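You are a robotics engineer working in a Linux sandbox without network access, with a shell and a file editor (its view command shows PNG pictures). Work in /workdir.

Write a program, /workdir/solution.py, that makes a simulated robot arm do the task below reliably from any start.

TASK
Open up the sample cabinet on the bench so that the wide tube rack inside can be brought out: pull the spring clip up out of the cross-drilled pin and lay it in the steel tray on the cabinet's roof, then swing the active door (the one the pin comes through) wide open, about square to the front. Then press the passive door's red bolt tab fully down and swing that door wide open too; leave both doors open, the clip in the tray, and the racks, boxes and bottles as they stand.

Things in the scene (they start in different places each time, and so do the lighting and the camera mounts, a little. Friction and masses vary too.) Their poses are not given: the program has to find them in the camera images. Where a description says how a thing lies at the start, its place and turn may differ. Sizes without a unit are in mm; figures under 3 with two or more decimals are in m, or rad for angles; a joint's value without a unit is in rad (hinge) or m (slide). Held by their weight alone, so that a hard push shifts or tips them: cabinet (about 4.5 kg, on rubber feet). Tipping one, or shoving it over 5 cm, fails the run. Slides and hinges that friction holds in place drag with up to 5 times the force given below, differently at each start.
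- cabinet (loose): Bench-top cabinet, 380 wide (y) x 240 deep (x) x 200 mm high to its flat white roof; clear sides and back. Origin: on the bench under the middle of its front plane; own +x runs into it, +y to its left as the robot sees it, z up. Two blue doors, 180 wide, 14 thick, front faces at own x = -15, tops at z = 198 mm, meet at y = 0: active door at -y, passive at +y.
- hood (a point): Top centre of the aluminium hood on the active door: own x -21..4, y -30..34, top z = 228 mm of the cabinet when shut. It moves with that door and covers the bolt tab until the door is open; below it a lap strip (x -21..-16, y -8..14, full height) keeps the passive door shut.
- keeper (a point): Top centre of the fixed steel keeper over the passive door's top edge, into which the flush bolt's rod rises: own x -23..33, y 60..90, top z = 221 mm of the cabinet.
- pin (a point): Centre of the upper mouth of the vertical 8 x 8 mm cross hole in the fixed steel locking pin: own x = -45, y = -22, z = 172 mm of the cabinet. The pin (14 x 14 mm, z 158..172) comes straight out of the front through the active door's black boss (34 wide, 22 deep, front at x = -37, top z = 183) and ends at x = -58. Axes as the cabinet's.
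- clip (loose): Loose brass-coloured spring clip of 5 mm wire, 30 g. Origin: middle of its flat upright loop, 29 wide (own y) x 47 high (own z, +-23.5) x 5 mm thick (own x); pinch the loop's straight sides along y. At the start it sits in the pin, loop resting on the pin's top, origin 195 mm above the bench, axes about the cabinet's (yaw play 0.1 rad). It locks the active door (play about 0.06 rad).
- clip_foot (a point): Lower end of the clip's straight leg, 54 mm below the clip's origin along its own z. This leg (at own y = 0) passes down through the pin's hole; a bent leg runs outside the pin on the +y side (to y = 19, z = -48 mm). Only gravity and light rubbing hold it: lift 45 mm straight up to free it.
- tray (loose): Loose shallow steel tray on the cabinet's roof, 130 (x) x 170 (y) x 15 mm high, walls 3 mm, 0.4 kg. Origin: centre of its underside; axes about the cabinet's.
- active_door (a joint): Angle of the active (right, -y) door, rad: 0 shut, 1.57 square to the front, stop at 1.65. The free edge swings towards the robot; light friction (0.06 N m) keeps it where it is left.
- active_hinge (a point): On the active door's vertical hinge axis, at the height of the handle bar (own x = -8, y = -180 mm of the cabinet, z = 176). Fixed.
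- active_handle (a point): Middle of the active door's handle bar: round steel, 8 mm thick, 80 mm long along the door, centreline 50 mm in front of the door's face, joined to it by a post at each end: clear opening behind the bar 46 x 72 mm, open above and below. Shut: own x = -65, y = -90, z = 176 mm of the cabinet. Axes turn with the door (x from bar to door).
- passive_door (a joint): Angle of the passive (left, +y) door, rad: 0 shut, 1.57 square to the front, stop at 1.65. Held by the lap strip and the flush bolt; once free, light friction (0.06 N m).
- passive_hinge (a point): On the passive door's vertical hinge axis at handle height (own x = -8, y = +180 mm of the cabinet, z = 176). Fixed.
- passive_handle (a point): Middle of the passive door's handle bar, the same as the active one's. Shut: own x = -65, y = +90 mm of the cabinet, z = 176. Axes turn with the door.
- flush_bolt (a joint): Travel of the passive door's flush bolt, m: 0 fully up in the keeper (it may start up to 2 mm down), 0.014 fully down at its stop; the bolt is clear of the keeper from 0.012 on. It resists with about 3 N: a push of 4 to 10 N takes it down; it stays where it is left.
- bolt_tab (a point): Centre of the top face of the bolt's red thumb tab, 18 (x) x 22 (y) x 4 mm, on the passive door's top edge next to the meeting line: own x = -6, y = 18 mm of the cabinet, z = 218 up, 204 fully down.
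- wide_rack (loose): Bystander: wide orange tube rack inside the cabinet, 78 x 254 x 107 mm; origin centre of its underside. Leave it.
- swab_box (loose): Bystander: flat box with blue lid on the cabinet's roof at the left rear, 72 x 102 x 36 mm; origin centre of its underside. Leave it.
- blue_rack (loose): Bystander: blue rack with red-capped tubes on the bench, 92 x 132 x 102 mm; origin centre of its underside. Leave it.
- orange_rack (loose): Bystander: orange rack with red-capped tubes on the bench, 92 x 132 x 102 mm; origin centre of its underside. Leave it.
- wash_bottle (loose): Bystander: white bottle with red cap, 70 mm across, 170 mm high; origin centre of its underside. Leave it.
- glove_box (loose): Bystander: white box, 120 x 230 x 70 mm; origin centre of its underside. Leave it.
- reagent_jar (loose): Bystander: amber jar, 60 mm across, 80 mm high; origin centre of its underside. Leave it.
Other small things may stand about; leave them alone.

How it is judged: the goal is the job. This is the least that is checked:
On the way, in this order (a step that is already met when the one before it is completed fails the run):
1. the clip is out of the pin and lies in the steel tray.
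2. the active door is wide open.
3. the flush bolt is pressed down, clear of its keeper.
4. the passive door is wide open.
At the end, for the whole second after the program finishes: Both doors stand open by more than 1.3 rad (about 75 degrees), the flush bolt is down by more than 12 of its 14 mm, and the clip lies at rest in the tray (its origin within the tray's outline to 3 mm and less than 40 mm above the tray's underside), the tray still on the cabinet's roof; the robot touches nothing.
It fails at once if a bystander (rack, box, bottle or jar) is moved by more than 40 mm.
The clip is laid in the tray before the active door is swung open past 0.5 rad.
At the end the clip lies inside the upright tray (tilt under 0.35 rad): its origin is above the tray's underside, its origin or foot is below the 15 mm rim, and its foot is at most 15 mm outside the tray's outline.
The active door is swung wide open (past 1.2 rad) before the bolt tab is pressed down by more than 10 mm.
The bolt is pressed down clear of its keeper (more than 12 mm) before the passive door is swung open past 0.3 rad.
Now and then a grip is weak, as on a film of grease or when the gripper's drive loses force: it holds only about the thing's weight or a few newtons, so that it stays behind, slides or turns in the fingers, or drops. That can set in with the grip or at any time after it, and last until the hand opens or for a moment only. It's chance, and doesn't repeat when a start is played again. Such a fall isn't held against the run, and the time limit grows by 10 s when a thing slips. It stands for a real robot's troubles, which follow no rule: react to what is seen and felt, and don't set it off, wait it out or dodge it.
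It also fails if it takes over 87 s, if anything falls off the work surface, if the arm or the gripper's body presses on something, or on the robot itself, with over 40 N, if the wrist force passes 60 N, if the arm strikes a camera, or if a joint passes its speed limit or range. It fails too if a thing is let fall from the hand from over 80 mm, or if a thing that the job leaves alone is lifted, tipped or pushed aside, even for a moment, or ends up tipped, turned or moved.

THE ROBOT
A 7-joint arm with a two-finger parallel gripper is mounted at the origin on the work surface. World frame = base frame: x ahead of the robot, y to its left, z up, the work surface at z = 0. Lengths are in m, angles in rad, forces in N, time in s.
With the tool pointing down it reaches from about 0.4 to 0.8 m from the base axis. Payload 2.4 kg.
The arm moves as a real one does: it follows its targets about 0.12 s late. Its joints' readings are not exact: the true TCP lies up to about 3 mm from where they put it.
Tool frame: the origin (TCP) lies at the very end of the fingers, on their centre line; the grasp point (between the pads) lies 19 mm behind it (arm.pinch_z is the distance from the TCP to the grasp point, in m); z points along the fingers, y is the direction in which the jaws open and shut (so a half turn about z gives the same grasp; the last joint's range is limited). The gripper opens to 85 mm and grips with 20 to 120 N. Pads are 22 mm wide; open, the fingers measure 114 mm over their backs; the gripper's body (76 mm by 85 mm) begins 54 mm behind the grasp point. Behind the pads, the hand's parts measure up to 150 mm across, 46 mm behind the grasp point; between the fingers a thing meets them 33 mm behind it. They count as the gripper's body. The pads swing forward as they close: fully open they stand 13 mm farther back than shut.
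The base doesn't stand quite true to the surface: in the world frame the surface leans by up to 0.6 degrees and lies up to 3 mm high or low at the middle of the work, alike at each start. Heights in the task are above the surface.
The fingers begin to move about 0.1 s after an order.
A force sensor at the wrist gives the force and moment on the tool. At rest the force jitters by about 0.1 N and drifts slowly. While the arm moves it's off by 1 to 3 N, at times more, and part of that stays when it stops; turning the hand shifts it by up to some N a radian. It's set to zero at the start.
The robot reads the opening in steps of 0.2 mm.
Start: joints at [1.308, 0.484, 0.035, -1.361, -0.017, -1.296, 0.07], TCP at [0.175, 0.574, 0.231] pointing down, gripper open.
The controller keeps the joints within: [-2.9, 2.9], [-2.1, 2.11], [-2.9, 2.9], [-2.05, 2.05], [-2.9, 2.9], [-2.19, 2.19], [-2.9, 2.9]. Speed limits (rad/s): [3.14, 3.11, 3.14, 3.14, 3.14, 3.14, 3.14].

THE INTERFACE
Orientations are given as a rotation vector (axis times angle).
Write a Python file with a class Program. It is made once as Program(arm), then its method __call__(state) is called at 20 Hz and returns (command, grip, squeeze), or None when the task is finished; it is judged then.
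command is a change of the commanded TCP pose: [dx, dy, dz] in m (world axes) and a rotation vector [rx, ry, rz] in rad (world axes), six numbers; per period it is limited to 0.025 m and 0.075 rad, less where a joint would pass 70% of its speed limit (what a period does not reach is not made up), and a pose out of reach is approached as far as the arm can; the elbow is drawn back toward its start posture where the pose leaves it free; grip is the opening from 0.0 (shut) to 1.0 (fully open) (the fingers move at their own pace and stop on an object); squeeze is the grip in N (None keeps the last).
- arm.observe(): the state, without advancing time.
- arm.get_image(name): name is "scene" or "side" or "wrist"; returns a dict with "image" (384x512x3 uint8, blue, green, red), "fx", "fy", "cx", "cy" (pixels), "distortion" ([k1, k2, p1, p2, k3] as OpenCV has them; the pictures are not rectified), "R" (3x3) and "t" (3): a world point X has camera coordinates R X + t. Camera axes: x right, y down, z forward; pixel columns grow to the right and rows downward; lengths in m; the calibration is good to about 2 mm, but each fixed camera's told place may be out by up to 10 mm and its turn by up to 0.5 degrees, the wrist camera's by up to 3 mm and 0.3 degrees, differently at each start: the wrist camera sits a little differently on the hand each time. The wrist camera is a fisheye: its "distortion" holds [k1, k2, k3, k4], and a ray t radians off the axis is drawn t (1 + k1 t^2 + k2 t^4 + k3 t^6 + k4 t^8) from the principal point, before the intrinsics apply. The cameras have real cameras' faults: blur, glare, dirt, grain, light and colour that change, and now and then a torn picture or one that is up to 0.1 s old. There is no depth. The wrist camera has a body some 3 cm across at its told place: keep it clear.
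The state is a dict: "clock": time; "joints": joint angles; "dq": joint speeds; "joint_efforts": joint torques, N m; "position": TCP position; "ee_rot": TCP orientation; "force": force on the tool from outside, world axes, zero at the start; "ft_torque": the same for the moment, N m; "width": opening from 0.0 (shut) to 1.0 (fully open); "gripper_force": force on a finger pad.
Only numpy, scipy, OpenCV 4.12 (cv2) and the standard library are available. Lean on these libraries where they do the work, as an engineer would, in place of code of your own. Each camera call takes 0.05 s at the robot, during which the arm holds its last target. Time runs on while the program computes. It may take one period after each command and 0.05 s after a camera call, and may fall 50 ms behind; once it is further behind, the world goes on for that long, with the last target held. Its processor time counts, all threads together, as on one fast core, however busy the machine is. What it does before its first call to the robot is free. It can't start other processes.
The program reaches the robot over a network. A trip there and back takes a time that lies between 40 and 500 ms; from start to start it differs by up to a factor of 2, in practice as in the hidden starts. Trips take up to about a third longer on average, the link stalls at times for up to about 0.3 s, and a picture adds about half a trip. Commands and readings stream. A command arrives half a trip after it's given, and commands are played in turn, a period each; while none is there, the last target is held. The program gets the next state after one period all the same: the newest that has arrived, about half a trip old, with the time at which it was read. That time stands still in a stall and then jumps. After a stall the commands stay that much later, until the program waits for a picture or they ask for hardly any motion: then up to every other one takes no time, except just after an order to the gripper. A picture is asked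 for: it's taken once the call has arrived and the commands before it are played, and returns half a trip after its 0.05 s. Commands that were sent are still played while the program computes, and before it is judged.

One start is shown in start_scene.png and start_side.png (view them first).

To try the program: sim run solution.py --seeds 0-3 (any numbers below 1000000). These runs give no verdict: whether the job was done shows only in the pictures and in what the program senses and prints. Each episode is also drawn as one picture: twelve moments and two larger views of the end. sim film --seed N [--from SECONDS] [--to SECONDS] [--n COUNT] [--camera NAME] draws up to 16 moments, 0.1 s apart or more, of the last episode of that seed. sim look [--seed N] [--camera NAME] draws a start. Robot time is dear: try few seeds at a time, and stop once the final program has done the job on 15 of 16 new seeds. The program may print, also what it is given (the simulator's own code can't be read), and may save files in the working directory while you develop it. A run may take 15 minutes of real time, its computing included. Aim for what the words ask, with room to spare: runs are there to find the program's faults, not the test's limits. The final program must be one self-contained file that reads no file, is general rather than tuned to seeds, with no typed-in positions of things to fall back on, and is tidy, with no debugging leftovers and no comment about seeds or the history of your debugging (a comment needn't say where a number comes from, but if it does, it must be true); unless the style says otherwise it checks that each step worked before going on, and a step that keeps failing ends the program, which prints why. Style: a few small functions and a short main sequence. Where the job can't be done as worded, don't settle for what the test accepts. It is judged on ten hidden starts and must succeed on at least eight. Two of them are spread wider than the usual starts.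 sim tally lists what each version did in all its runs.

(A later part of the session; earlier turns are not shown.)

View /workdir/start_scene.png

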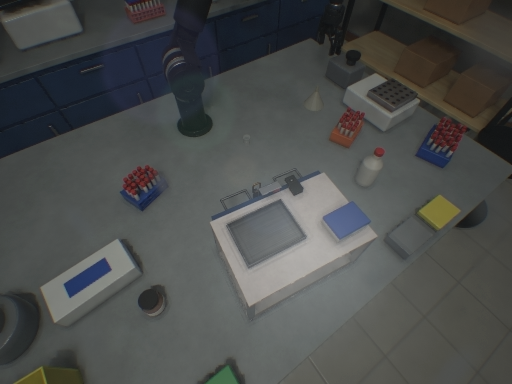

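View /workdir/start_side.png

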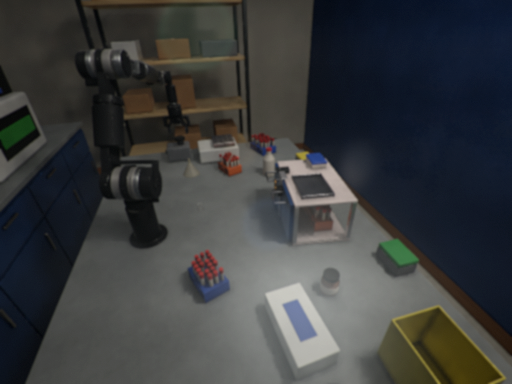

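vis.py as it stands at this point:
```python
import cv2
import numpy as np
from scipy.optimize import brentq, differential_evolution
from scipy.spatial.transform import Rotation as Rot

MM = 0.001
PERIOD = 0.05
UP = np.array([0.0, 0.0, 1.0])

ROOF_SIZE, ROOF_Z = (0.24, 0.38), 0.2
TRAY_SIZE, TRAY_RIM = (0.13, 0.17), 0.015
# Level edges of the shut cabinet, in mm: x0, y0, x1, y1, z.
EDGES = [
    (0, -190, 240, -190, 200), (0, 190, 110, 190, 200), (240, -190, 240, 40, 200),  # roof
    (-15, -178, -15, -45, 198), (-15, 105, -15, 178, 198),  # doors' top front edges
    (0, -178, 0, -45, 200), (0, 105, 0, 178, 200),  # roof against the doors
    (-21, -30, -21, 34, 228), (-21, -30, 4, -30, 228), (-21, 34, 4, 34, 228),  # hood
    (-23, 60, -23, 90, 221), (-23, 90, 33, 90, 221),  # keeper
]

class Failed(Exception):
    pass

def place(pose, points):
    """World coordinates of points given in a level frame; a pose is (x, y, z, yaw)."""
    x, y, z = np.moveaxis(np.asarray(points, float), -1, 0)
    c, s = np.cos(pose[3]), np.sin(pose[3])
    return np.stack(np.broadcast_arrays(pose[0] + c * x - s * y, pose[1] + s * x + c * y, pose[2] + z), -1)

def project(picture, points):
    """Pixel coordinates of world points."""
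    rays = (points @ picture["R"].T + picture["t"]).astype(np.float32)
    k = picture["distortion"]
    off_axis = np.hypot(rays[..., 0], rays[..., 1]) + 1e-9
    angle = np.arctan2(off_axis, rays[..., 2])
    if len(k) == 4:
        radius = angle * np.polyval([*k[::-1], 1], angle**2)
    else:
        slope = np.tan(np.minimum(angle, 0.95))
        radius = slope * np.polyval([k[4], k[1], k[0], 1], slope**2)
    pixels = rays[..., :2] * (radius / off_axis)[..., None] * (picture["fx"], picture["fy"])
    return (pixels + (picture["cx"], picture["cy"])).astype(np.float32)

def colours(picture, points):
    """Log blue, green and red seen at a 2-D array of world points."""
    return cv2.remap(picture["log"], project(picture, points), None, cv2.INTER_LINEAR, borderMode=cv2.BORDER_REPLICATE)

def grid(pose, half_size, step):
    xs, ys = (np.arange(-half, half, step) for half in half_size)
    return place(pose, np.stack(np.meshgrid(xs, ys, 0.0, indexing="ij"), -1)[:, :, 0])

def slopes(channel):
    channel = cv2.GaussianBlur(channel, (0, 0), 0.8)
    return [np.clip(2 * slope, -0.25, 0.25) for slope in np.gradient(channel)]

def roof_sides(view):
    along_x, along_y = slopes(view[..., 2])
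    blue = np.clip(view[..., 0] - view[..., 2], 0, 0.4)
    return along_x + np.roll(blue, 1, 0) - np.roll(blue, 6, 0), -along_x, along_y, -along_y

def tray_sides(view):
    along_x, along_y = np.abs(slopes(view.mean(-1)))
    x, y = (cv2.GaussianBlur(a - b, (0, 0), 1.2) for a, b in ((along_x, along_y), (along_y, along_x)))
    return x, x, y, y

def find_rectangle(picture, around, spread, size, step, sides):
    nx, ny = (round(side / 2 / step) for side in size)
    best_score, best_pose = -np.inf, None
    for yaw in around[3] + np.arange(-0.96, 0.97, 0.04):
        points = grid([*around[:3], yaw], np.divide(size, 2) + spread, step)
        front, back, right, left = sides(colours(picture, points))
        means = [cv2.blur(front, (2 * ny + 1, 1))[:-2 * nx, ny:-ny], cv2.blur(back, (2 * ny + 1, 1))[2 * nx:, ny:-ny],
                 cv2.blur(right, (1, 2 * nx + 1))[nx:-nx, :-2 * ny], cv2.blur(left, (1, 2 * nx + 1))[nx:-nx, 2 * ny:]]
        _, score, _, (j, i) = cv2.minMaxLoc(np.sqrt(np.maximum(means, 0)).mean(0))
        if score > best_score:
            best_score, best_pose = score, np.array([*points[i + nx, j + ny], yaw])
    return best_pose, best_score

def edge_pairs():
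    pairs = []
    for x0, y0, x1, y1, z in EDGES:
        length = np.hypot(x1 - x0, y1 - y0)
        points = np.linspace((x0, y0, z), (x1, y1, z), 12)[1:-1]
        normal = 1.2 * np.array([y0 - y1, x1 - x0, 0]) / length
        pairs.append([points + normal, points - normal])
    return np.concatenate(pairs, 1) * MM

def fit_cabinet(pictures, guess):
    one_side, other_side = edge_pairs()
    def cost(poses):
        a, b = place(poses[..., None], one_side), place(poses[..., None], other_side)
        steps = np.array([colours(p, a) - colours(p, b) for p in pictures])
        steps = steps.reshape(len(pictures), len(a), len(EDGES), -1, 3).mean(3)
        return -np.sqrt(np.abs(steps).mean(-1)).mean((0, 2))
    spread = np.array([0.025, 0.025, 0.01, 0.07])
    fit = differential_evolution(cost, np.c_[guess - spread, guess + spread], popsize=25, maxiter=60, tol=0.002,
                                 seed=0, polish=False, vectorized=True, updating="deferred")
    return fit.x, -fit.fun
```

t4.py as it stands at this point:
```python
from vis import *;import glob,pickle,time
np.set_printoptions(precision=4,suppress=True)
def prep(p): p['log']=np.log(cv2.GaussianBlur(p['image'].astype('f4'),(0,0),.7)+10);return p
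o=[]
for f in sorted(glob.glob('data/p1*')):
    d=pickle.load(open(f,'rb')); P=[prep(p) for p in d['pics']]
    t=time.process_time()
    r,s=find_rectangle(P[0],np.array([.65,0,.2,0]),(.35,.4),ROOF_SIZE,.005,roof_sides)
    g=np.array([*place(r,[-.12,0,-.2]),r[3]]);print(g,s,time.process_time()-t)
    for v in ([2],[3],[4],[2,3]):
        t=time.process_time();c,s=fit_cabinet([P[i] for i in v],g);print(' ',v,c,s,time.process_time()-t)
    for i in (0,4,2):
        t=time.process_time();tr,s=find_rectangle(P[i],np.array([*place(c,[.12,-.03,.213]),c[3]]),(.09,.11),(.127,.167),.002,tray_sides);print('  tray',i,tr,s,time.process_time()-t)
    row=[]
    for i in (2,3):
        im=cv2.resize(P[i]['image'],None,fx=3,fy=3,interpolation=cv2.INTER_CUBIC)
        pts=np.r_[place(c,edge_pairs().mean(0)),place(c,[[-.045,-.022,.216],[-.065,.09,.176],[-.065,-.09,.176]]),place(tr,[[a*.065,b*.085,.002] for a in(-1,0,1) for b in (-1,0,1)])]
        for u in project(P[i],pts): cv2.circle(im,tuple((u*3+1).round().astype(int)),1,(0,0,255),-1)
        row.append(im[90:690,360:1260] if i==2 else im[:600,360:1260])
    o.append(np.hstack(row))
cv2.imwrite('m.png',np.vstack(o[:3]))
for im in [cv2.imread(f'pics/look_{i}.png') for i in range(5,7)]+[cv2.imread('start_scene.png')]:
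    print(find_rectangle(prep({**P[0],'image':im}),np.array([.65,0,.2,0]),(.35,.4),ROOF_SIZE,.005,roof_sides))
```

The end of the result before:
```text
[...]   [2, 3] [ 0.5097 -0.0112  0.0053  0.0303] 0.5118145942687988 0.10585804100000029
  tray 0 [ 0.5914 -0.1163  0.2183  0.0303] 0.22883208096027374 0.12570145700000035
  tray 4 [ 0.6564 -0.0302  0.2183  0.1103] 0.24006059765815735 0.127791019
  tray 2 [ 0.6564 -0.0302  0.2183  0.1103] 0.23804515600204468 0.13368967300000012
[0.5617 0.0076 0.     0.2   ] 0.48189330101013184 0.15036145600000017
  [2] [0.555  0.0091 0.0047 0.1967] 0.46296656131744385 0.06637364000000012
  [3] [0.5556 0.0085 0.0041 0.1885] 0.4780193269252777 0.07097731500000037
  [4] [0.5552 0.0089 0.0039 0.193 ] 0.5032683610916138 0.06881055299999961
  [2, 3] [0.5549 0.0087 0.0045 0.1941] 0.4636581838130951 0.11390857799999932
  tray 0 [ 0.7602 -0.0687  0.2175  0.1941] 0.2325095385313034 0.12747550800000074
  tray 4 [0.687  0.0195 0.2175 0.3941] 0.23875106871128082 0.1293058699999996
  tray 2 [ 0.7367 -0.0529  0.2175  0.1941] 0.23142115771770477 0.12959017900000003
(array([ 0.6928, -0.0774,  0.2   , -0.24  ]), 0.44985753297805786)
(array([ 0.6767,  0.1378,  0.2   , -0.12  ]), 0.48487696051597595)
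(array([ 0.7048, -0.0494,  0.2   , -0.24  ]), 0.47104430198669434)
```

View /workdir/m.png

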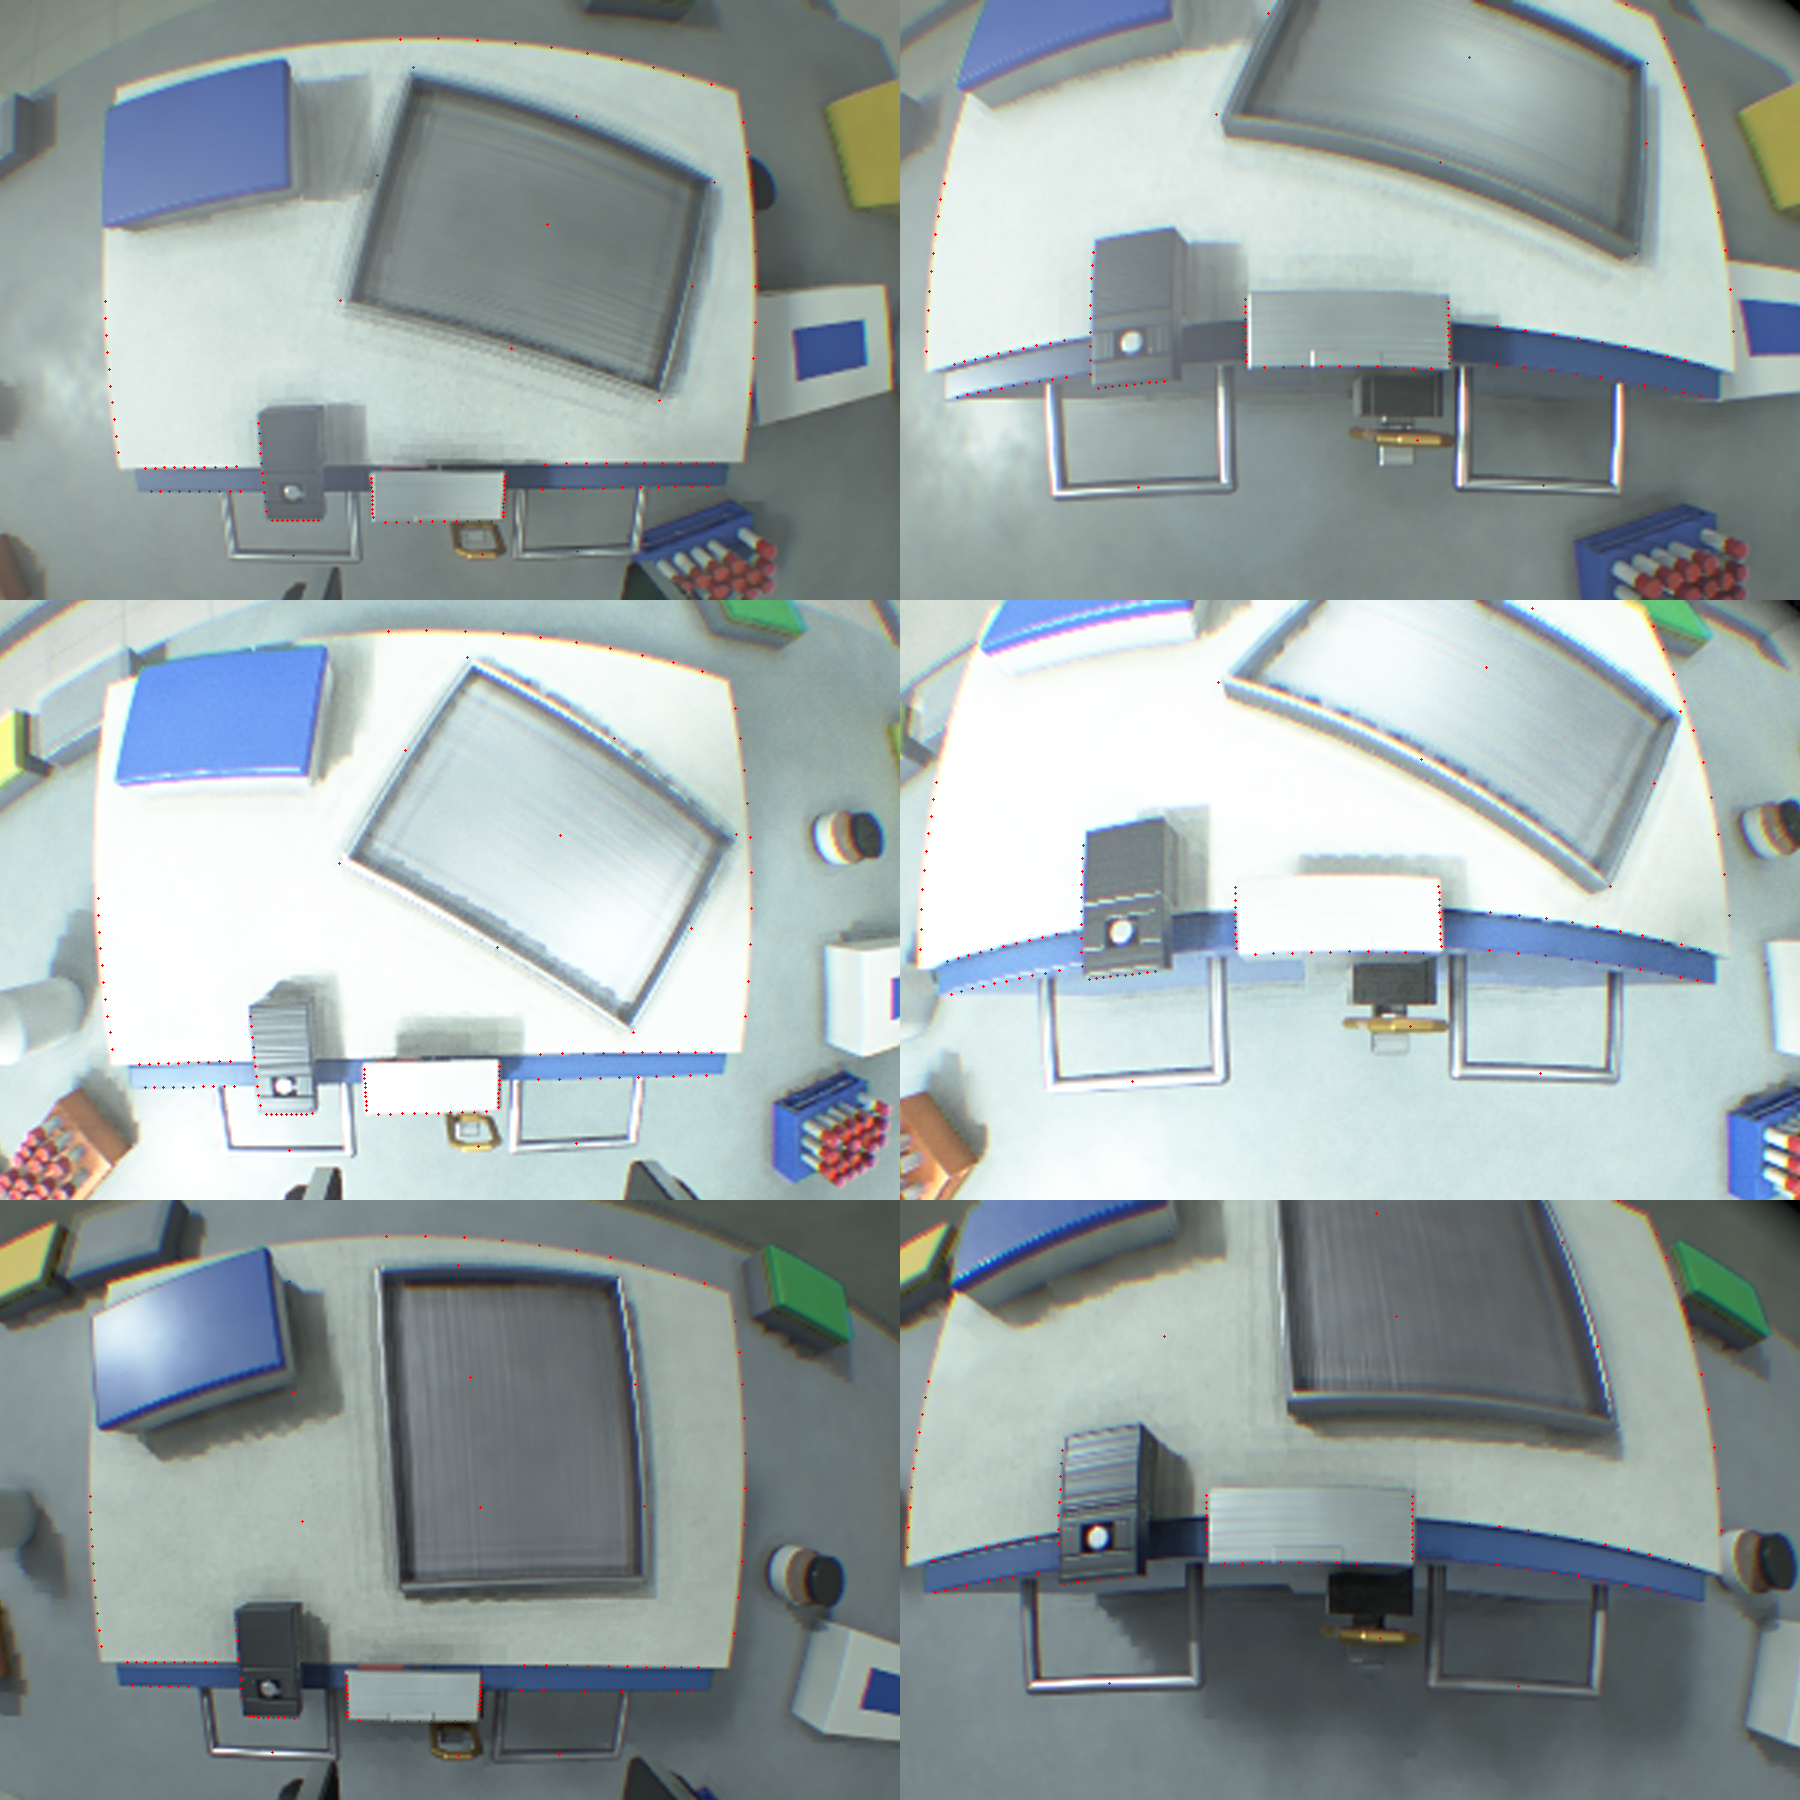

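```bash
cd /workdir; cat > solution.py <<'E'
"""Open the sample cabinet: clip into the tray, active door, flush bolt, passive door.

A pose is (x, y, z, yaw) of a level frame. Whatever moves the arm is a generator
that yields one command per control period.
"""
from collections import namedtuple

import cv2
import numpy as np
from scipy.optimize import differential_evolution
from scipy.spatial.transform import Rotation as Rot

MM = 0.001
PERIOD = 0.05
UP = np.array([0.0, 0.0, 1.0])
TRIES = 3

# The robot.
JAW_SPAN = 0.085
SHOULDER = np.array([0.0, 0.0, 0.267])
WRIST_TO_TCP = 0.314
MIN_WRIST_REACH = 0.455  # from the shoulder; any nearer and the elbow nears its limit
WORKSPACE_CENTRE, WORKSPACE_SPREAD = (0.65, 0.0), (0.35, 0.4)

# The things, in the cabinet's frame.
ROOF_SIZE, ROOF_CENTRE = (0.24, 0.38), np.array([0.12, 0.0, 0.2])
TRAY_SIZE, TRAY_RIM_Z, TRAY_FLOOR_Z = (0.127, 0.167), 0.212, 0.203
CLIP_GRASP = np.array([-0.046, -0.022, 0.189])
CLIP_WIDTH, CLIP_FOOT_Z = 0.029, 0.141
TAB_UP, BOLT_TRAVEL = np.array([-0.006, 0.018, 0.218]), 0.014
CLEAR_Z = 0.255  # the fingertips pass over everything at this height
# Level edges of the shut cabinet, in mm: x0, y0, x1, y1, z.
EDGES = [
    (0, -190, 240, -190, 200), (0, 190, 110, 190, 200), (240, -190, 240, 40, 200),  # roof
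    (0, -178, 0, -45, 200), (0, 105, 0, 178, 200),  # roof against the doors
    (-15, -178, -15, -45, 198), (-15, 105, -15, 178, 198),  # doors
    (-21, -30, -21, 34, 228), (-21, -30, 4, -30, 228), (-21, 34, 4, 34, 228),  # hood
    (-23, 60, -23, 90, 221), (-23, 90, 33, 90, 221),  # keeper
]
# The clip's loop and straight leg lying flat, in mm; x runs from the loop's middle to the foot.
CLIP_WIRE = np.array([(52, 0), (21, 0), (10, 12), (-12, 12), (-21, 4), (-21, -4), (-12, -12), (10, -12), (21, 0)])

# sense: sign of the opening turn. hook: where the shut fingers go behind the bar, from the hinge;
# on the passive door it lies towards the hinge, to stay clear of the keeper.
Door = namedtuple("Door", "name sense hinge hook")
ACTIVE = Door("active", 1, (-0.008, -0.18, 0.0), (-0.035, 0.085, 0.166))
PASSIVE = Door("passive", -1, (-0.008, 0.18, 0.0), (-0.036, -0.072, 0.166))
DOOR_GOAL, DOOR_WIDE = 1.55, 1.42

# Where the TCP stands while the wrist camera looks.
ROOF_VIEW, FRONT_VIEW = (0.0, -0.02, 0.32), (-0.09, 0.0, 0.27)


class Failed(Exception):
    """A step cannot be done."""


# ---------------------------------------------------------------- geometry

def place(pose, points):
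    """World coordinates of points given in the frame of a pose."""
    x, y, z = np.moveaxis(np.asarray(points, float), -1, 0)
    c, s = np.cos(pose[3]), np.sin(pose[3])
    return np.stack(np.broadcast_arrays(pose[0] + c * x - s * y, pose[1] + s * x + c * y, pose[2] + z), -1)


def subframe(pose, origin, turn=0.0):
    return np.array([*place(pose, origin), pose[3] + turn])


def local(pose, points):
    return Rot.from_euler("z", -pose[3]).apply(points - pose[:3])


def pointing_down(yaw, tilt=0.0):
    """Tool orientation with the camera on the `yaw` side and the fingers tilted up towards it."""
    return Rot.from_euler("ZYX", [yaw, -tilt, np.pi])


def within_reach(position, rotation):
    """The orientation, with the wrist leant away from the base as far as the elbow needs."""
    axis = np.cross(UP, position) / np.hypot(*position[:2])
    leant = Rot.from_rotvec(np.outer(np.arange(0, 0.5, 0.002), axis)) * rotation
    reach = np.linalg.norm(position - leant.apply(WRIST_TO_TCP * UP) - SHOULDER, axis=1)
    return leant[int(np.argmax(reach > MIN_WRIST_REACH))]


# ---------------------------------------------------------------- vision

def project(picture, points):
    """Pixel coordinates of world points."""
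    rays = (points @ picture["R"].T + picture["t"]).astype(np.float32)
    k = picture["distortion"]
    off_axis = np.hypot(rays[..., 0], rays[..., 1]) + 1e-9
    angle = np.arctan2(off_axis, rays[..., 2])
    if len(k) == 4:
        radius = angle * np.polyval([*k[::-1], 1], angle**2)
    else:
        slope = np.tan(np.minimum(angle, 0.95))
        radius = slope * np.polyval([k[4], k[1], k[0], 1], slope**2)
    pixels = rays[..., :2] * (radius / off_axis)[..., None] * (picture["fx"], picture["fy"])
    return (pixels + (picture["cx"], picture["cy"])).astype(np.float32)


def colours(picture, points):
    """Log blue, green and red seen at a 2-D array of world points."""
    return cv2.remap(picture["log"], project(picture, points), None, cv2.INTER_LINEAR,
                     borderMode=cv2.BORDER_REPLICATE)


def blueness(view):
    return np.clip(view[..., 0] - view[..., 2], 0, 0.5)


def brassiness(view):
    """0 to 1: how far the colours are the clip's, taking the view's median for grey."""
    blue, green, red = np.moveaxis(view - np.median(view[::4, ::4], (0, 1)), -1, 0)
    return np.clip(np.minimum(red - blue, 2 * (green - blue)) / 0.4, 0, 1)


def slopes(channel):
    return [np.clip(2 * slope, -0.25, 0.25) for slope in np.gradient(cv2.GaussianBlur(channel, (0, 0), 0.8))]


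def outline_scores(front, back, right, left, size):
    """Per pixel, the support for a rectangle centred there, from the evidence for each side."""
    nx, ny = (round(side / 2) for side in size)
    sides = [np.roll(cv2.blur(side, (2 * ny + 1, 1)), shift, 0) for side, shift in ((front, nx), (back, -nx))]
    sides += [np.roll(cv2.blur(side, (1, 2 * nx + 1)), shift, 1) for side, shift in ((right, ny), (left, -ny))]
    return np.pad(np.sqrt(np.maximum(sides, 0)).mean(0)[nx:-nx, ny:-ny], ((nx,), (ny,)))


def roof_scores(view, step):
    """A bright rectangle with the doors' blue strip along its front."""
    dx, dy = slopes(view[..., 2])
    strip = np.roll(blueness(view), 1, 0) - np.roll(blueness(view), 6, 0)
    return outline_scores(dx + strip, -dx, dy, -dy, np.divide(ROOF_SIZE, step))


def tray_scores(view, step):
    """A rectangle of edges of either sign, since steel may look dark or bright."""
    dx, dy = np.abs(slopes(view.mean(-1)))
    across = cv2.GaussianBlur(dx - dy, (0, 0), 1.2)
    return outline_scores(across, across, -across, -across, np.divide(TRAY_SIZE, step))


def clip_scores(view, step):
    """Brass along the wire of a clip lying flat, and none beside it."""
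    half = round(0.065 / step)
    wire, near = np.zeros((2, 2 * half + 1, 2 * half + 1), np.float32)
    line = np.round(CLIP_WIRE[:, ::-1] * MM / step + half).astype(np.int32)
    for mask, width in ((wire, 0.003), (near, 0.02)):
        cv2.polylines(mask, [line], False, 1, round(width / step))
    near -= wire
    return cv2.filter2D(brassiness(view), -1, wire / wire.sum() - near / near.sum(), borderType=cv2.BORDER_CONSTANT)


def search(picture, scores, around, half_size, step, turns):
    """Best pose and score of a flat pattern, over turned top views of the level plane of `around`."""
    xs, ys = (np.arange(-half, half, step) for half in half_size)
    grid = np.stack(np.meshgrid(xs, ys, 0.0, indexing="ij"), -1)[:, :, 0]
    found = []
    for yaw in around[3] + turns:
        points = place([*around[:3], yaw], grid)
        _, score, _, (column, row) = cv2.minMaxLoc(scores(colours(picture, points), step))
        found.append((np.array([*points[row, column], yaw]), score))
    return max(found, key=lambda hit: hit[1])


def fit_cabinet(pictures, guess):
    """The pose near `guess` that lays the cabinet's edges on colour steps, and its score."""
    pairs = []
    for x0, y0, x1, y1, z in EDGES:
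        points = np.linspace((x0, y0, z), (x1, y1, z), 12)[1:-1]
        normal = 1.2 * np.array([y0 - y1, x1 - x0, 0]) / np.hypot(x1 - x0, y1 - y0)
        pairs.append([points + normal, points - normal])
    pairs = np.concatenate(pairs, 1) * MM

    def cost(poses):
        a, b = (place(poses[..., None], side) for side in pairs)
        steps = np.array([(np.exp(colours(p, a)) - np.exp(colours(p, b))) / p["white"] for p in pictures])
        steps = steps.reshape(len(pictures), len(a), len(EDGES), -1, 3).mean(3)
        return -np.sqrt(np.abs(steps).mean(-1)).mean((0, 2))

    spread = np.array([0.03, 0.03, 0.01, 0.08])
    fit = differential_evolution(cost, np.c_[guess - spread, guess + spread], popsize=30, maxiter=80, tol=0.002,
                                 rng=0, polish=False, vectorized=True, updating="deferred")
    return fit.x, -fit.fun


def find_lying_clip(picture, around, spread):
    """Pose of the clip lying flat at the height of `around`, or None."""
    pose, score = search(picture, clip_scores, around, (spread, spread), 0.002, np.arange(-np.pi, np.pi, 0.1))
    return pose if score > 0.3 else None


def door_angle(picture, cabinet, door):
    """The angle at which the door's blue top edge ends, seen from above and between the hinges."""
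    angles = np.arange(-0.04, 1.75, 0.01)
    hinge = [*place(cabinet, door.hinge), cabinet[3] + door.sense * angles[:, None]]
    top, beside = (blueness(colours(picture, place(hinge, [(x, door.sense * y, 0.198) for y in np.arange(0.02, 0.14, 0.003)])))
                   for x in (-0.004, -0.01))
    return angles[np.argmax((top - beside).mean(1))]


# ---------------------------------------------------------------- motion

class Robot:
    """The newest state, the commanded pose and grip, and the basic motions."""

    def __init__(self, arm):
        self.arm = arm
        self.state = arm.observe()
        self.position, self.rotation = self.measured_pose()
        self.start_rotation = self.rotation
        self.sensor_bias = np.zeros(3)
        self.opening, self.squeeze = JAW_SPAN, 30.0

    def measured_pose(self):
        return np.array(self.state["position"]), Rot.from_rotvec(self.state["ee_rot"])

    def width(self):
        return self.state["width"] * JAW_SPAN

    def turned(self):
        return self.measured_pose()[1].as_matrix() - self.start_rotation.as_matrix()

    def learn_sensor_bias(self):
        """With the hand free and turned since the start, find the force offset that turns with it."""
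        self.sensor_bias = np.linalg.lstsq(self.turned(), self.state["force"], rcond=0.3)[0]

    def force(self):
        return self.state["force"] - self.turned() @ self.sensor_bias

    def picture(self, name="wrist"):
        picture = dict(self.arm.get_image(name))
        picture["log"] = np.log(cv2.GaussianBlur(picture["image"].astype(np.float32), (0, 0), 0.7) + 10)
        picture["white"] = np.percentile(picture["image"][::4, ::4], 95)
        return picture

    def command(self, position, rotation):
        change = np.r_[position - self.position, (rotation * self.rotation.inv()).as_rotvec()]
        self.position, self.rotation = position, rotation
        return change, self.opening / JAW_SPAN, self.squeeze

    def wait(self, seconds):
        """Hold still for this long by the robot's clock, which stands still while the link stalls."""
        end = self.state["clock"] + seconds
        while self.state["clock"] < end:
            yield self.command(self.position, self.rotation)

    def settle(self):
        """Wait for the arm to arrive; if it stops short, go on from where it is."""
        end = self.state["clock"] + 1.5
        while self.state["clock"] < end:
            yield self.command(self.position, self.rotation)
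            position, rotation = self.measured_pose()
            if (np.linalg.norm(position - self.position) < 2 * MM and np.abs(self.state["dq"]).max() < 0.03
                    and (rotation * self.rotation.inv()).magnitude() < 0.01):
                return
        self.position, self.rotation = self.measured_pose()

    def jaws(self, opening):
        """Set the opening and wait until the fingers stand still."""
        self.opening = opening
        yield from self.wait(0.5)
        for _ in range(10):
            before = self.width()
            yield from self.wait(0.15)
            if abs(self.width() - before) < 0.5 * MM:
                return

    def follow(self, path, seconds, max_force=20.0, settle=True):
        """Run smoothly along path(0..1); False if a force stopped it."""
        free = self.force()
        for phase in np.linspace(0, np.pi, int(seconds / PERIOD) + 2)[1:]:
            if np.linalg.norm(self.force() - free) > max_force:
                yield from self.follow(self.line(*self.measured_pose()), 0.15, np.inf)
                return False
            yield self.command(*path((1 - np.cos(phase)) / 2))
        if settle:
            yield from self.settle()
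        return True

    def line(self, position, rotation):
        start, start_rotation = self.position, self.rotation
        turn = (rotation * start_rotation.inv()).as_rotvec()
        return lambda s: (start + s * (position - start), Rot.from_rotvec(s * turn) * start_rotation)

    def move(self, position, rotation=None, speed=0.25, **options):
        """Go straight to a pose at this mean speed; False if a force stopped it."""
        rotation = self.rotation if rotation is None else rotation
        turn = (rotation * self.rotation.inv()).magnitude()
        seconds = max(np.linalg.norm(position - self.position) / speed, turn / 0.85, 0.4)
        return (yield from self.follow(self.line(position, rotation), seconds, **options))

    def travel(self, position, rotation, **options):
        """A move through what must be free space."""
        if not (yield from self.move(position, within_reach(position, rotation), **options)):
            raise Failed("the hand met something on its way")

    def rise(self, height):
        if self.position[2] < height:
            yield from self.move(np.r_[self.position[:2], height], speed=0.13, max_force=np.inf, settle=False)


def look(robot, cabinet, view):
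    yield from robot.rise(cabinet[2] + CLEAR_Z)
    yield from robot.travel(place(cabinet, view), pointing_down(cabinet[3]))
    return robot.picture()


# ---------------------------------------------------------------- the steps

def locate(robot):
    """Poses of the cabinet and of the tray's floor: roughly from the scene camera, then from the wrist."""
    for _ in range(TRIES):
        roof, score = search(robot.picture("scene"), roof_scores, np.array([*WORKSPACE_CENTRE, ROOF_CENTRE[2], 0]),
                             np.divide(ROOF_SIZE, 2) + WORKSPACE_SPREAD, 0.005, np.arange(-0.9, 0.9, 0.04))
        if score < 0.25:
            continue
        guess = subframe(roof, -ROOF_CENTRE)
        yield from robot.rise(ROOF_VIEW[2])
        above = yield from look(robot, guess, ROOF_VIEW)
        front = yield from look(robot, guess, FRONT_VIEW)
        robot.learn_sensor_bias()
        cabinet, score = fit_cabinet([above, front], guess)
        rim, tray_score = search(above, tray_scores, subframe(cabinet, (*ROOF_CENTRE[:2], TRAY_RIM_Z)),
                                 (0.21, 0.23), 0.0025, np.arange(-np.pi / 2, np.pi / 2, 0.05))
        if score > 0.2 and tray_score > 0.2:
            return cabinet, subframe(rim, (0, 0, TRAY_FLOOR_Z - TRAY_RIM_Z))
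    raise Failed("cannot find the cabinet and its tray")


def holds_clip(robot):
    return abs(robot.width() - CLIP_WIDTH) < 8 * MM


def pull_clip(robot, cabinet):
    """Pinch the loop and draw the clip up out of the pin; True if it is then in the hand."""
    grasp = place(cabinet, CLIP_GRASP)
    robot.opening = CLIP_WIDTH + 0.02
    yield from robot.travel(grasp + 0.055 * UP, pointing_down(cabinet[3]), settle=False)
    if not (yield from robot.move(grasp, within_reach(grasp, robot.rotation), speed=0.06, max_force=8)):
        return False
    yield from robot.jaws(0.0)
    if not holds_clip(robot):
        return False
    lifted = yield from robot.move(robot.position + 0.045 * UP, speed=0.05, max_force=15, settle=False)
    return lifted and holds_clip(robot)


def lay_upright_clip(robot, cabinet, tray):
    """Carry the hanging clip over the tray, tip it over sideways and set its foot on the floor."""
    overhang, tilt = CLIP_GRASP[2] - CLIP_FOOT_Z, 1.0
    height = cabinet[2] + CLEAR_Z + overhang
    yield from robot.rise(height)
    yield from robot.travel(np.r_[tray[:2], height - 0.01], robot.rotation, speed=0.2, settle=False)
    if holds_clip(robot):
        lying = np.r_[tray[:3], np.arctan2(tray[1], tray[0]) + 1.2]
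        release = place(lying, (-0.008, 0, overhang * np.cos(tilt) + 3 * MM))
        yield from robot.travel(release + 0.03 * UP, pointing_down(lying[3], tilt))
        yield from robot.move(release, speed=0.03, max_force=4)


def clip_in_tray(picture, tray):
    clip = find_lying_clip(picture, subframe(tray, 3 * MM * UP), 0.13)
    return clip is not None and (np.abs(local(tray, place(clip, [(0, 0, 0), (0.05, 0, 0)]))[:, :2])
                                 < np.divide(TRAY_SIZE, 2)).all()


def stow_clip(robot, cabinet, tray):
    for _ in range(TRIES):
        if (yield from pull_clip(robot, cabinet)):
            yield from lay_upright_clip(robot, cabinet, tray)
        yield from robot.jaws(CLIP_WIDTH + 0.02)
        yield from robot.rise(tray[2] + 0.08)
        picture = yield from look(robot, cabinet, ROOF_VIEW)
        if clip_in_tray(picture, tray):
            return
    raise Failed("cannot get the clip into the tray")


def swing(robot, cabinet, door, start):
    """Lower the shut fingers behind the handle bar and lead it round the hinge."""
    def hook(angle):
        position = place(subframe(cabinet, door.hinge, door.sense * angle), door.hook)
        # The hand turns less than the door, which spares the last joint's range.
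        return position, within_reach(position, pointing_down(cabinet[3] + 0.75 * door.sense * angle))

    slack = 5 * MM / abs(door.hook[1])
    end = DOOR_GOAL + slack
    position, rotation = hook(start)
    robot.opening = 0.0
    yield from robot.travel(np.r_[position[:2], cabinet[2] + CLEAR_Z], rotation)
    if robot.width() > 2 * MM:
        yield from robot.jaws(0.0)
    if (yield from robot.move(position, rotation, speed=0.06, max_force=8)):
        if (yield from robot.follow(lambda s: hook(start + s * (end - start)), 0.8 + 2 * abs(end - start))):
            yield from robot.move(*hook(end - slack), settle=False)


def open_door(robot, cabinet, door):
    angle = 0.0
    for _ in range(TRIES):
        yield from swing(robot, cabinet, door, angle)
        angle = door_angle((yield from look(robot, cabinet, FRONT_VIEW)), cabinet, door)
        if angle > DOOR_WIDE:
            return
    raise Failed(f"the {door.name} door stays at {angle:.2f} rad")


def press_bolt(robot, cabinet):
    tab = place(cabinet, TAB_UP)
    yield from robot.travel(np.r_[tab[:2], cabinet[2] + CLEAR_Z], pointing_down(cabinet[3]), settle=False)
    yield from robot.travel(tab + 7 * MM * UP, robot.rotation, speed=0.06)
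    yield from robot.wait(0.2)
    free = robot.force()[2]
    while robot.force()[2] - free < 20 and robot.position[2] > tab[2] - 0.025:
        speed = 0.01 if robot.position[2] > tab[2] - 0.008 else 0.003
        yield robot.command(robot.position - speed * PERIOD * UP, robot.rotation)


def job(robot):
    cabinet, tray = yield from locate(robot)
    yield from stow_clip(robot, cabinet, tray)
    yield from open_door(robot, cabinet, ACTIVE)
    yield from press_bolt(robot, cabinet)
    yield from open_door(robot, cabinet, PASSIVE)


class Program:
    def __init__(self, arm):
        self.robot = Robot(arm)
        self.commands = job(self.robot)

    def __call__(self, state):
        self.robot.state = state
        try:
            return next(self.commands, None)
        except Failed as reason:
            print(f"Stopped: {reason}")
            return None
E
cat > tail.py <<'E'

import pickle, inspect, time
np.set_printoptions(precision=4,suppress=True,linewidth=150)
D=dict(log=[],pics=[],ev=[])
def _wrap(name):
    f=globals()[name]
    def note(a,r):
        t=D['log'][-1]['clock'] if D['log'] else 0
        D['ev'].append((t,name,r)); print('%.1f'%t,name,a[1].__name__ if name=='search' else '',r)
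    if inspect.isgeneratorfunction(f):
        def g(*a,**k):
            r=yield from f(*a,**k); note(a,r); return r
    else:
        def g(*a,**k):
            r=f(*a,**k); note(a,r); return r
    globals()[name]=g
for n in 'search fit_cabinet door_angle pull_clip lay_upright_clip clip_in_tray swing press_bolt push_tab pick_lying_clip lay_flat_clip clip_slide clip_in_pin touch_down'.split():
    if n in globals(): _wrap(n)
_pic=Robot.picture
def _p(s,name='wrist'):
    p=_pic(s,name); D['pics'].append({**{k:v for k,v in p.items() if k!='log'},'name':name,'st':s.arm.observe()}); return p
Robot.picture=_p
_P=Program
class Program(_P):
    def __call__(s,st):
        D['log'].append({**st,'cmd':s.robot.position,'f':s.robot.force(),'open':s.robot.opening})
        r=_P.__call__(s,st)
        if 'id' not in D:
            D['id']='%06d'%(int(time.time()*1e6)%1000000); print('ID',D['id']); D['n']=[0,0,0]
        if r is None or len(D['log'])%10==0:
            with open('data/r%s.pkl'%D['id'],'ab') as f: pickle.dump([D[k][n:] for k,n in zip(('log','pics','ev'),D['n'])],f)
            D['n']=[len(D[k]) for k in ('log','pics','ev')]
        return r
E
cat > run.sh <<'E'
#!/bin/bash
cat solution.py $2 tail.py > dev.py
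sim run dev.py --seeds $1 | tee last.txt
awk '/^seed [0-9]+:/{s=$2+0} /ID /{print "mv data/r"$2".pkl data/s"s".pkl"}' last.txt | sh
E
chmod +x run.sh
cat > ld.py <<'E'
import pickle,numpy as np,cv2
np.set_printoptions(precision=1,suppress=True,linewidth=170)
def load(s):
    o=[[],[],[]]
    with open(f'data/s{s}.pkl','rb') as f:
        while True:
            try: c=pickle.load(f)
            except EOFError: break
            for a,b in zip(o,c): a+=b
    for p in o[1]: p['log']=np.log(cv2.GaussianBlur(p['image'].astype('f4'),(0,0),.7)+10)
    return o+[[e[2][0] for e in o[2] if e[1]=='fit_cabinet'][0]]
if __name__=='__main__':
    import sys; from solution import local
    L,P,E,c=load(sys.argv[1])
    for l in [l for l in L if float(sys.argv[2])<=l['clock']<=float(sys.argv[3])][::int(sys.argv[4])]:
        print('%.2f'%l['clock'],local(c,l['cmd'])*1e3,local(c,l['position'])*1e3,l['f'],'w %.1f gf %.1f'%(l['width']*85,l['gripper_force']))
E
time ./run.sh 0; python3 -c "import matplotlib"
```

```text
seed 0: ran (43.58 s, 0.61 s of it while the program computed)
  peaks (forces smoothed over 0.04 s; joint_speed as a share of its limit): {'wrist_N': 25.7, 'joint_speed': 0.67}
  printed:
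    0.0 search roof_scores (array([ 0.6175,  0.038 ,  0.2   , -0.22  ]), 0.4298914074897766)
    ID 507456
    6.4 fit_cabinet  (array([ 0.5079,  0.0561,  0.0049, -0.2178]), np.float64(0.37540310205181077))
    6.4 search tray_scores (array([ 0.6049, -0.0292,  0.2169, -0.7386]), 0.3822149336338043)
    10.5 pull_clip  True
    15.3 lay_upright_clip  None
    19.9 search clip_scores (array([ 0.5956, -0.0428,  0.2109,  1.2198]), 0.6201160550117493)
    19.9 clip_in_tray  True
    29.2 swing  None
    32.8 door_angle  1.5300000000000002
    40.1 press_bolt  None
    Stopped: the hand met something on its way
seed 0 drawn, picture: /workdir/pics/film_6_0.png
1 run

real	0m55.603s
user	0m0.040s
sys	0m0.016s
Traceback (most recent call last):
  File "<string>", line 1, in <module>
    import matplotlib
ModuleNotFoundError: No module named 'matplotlib'
```

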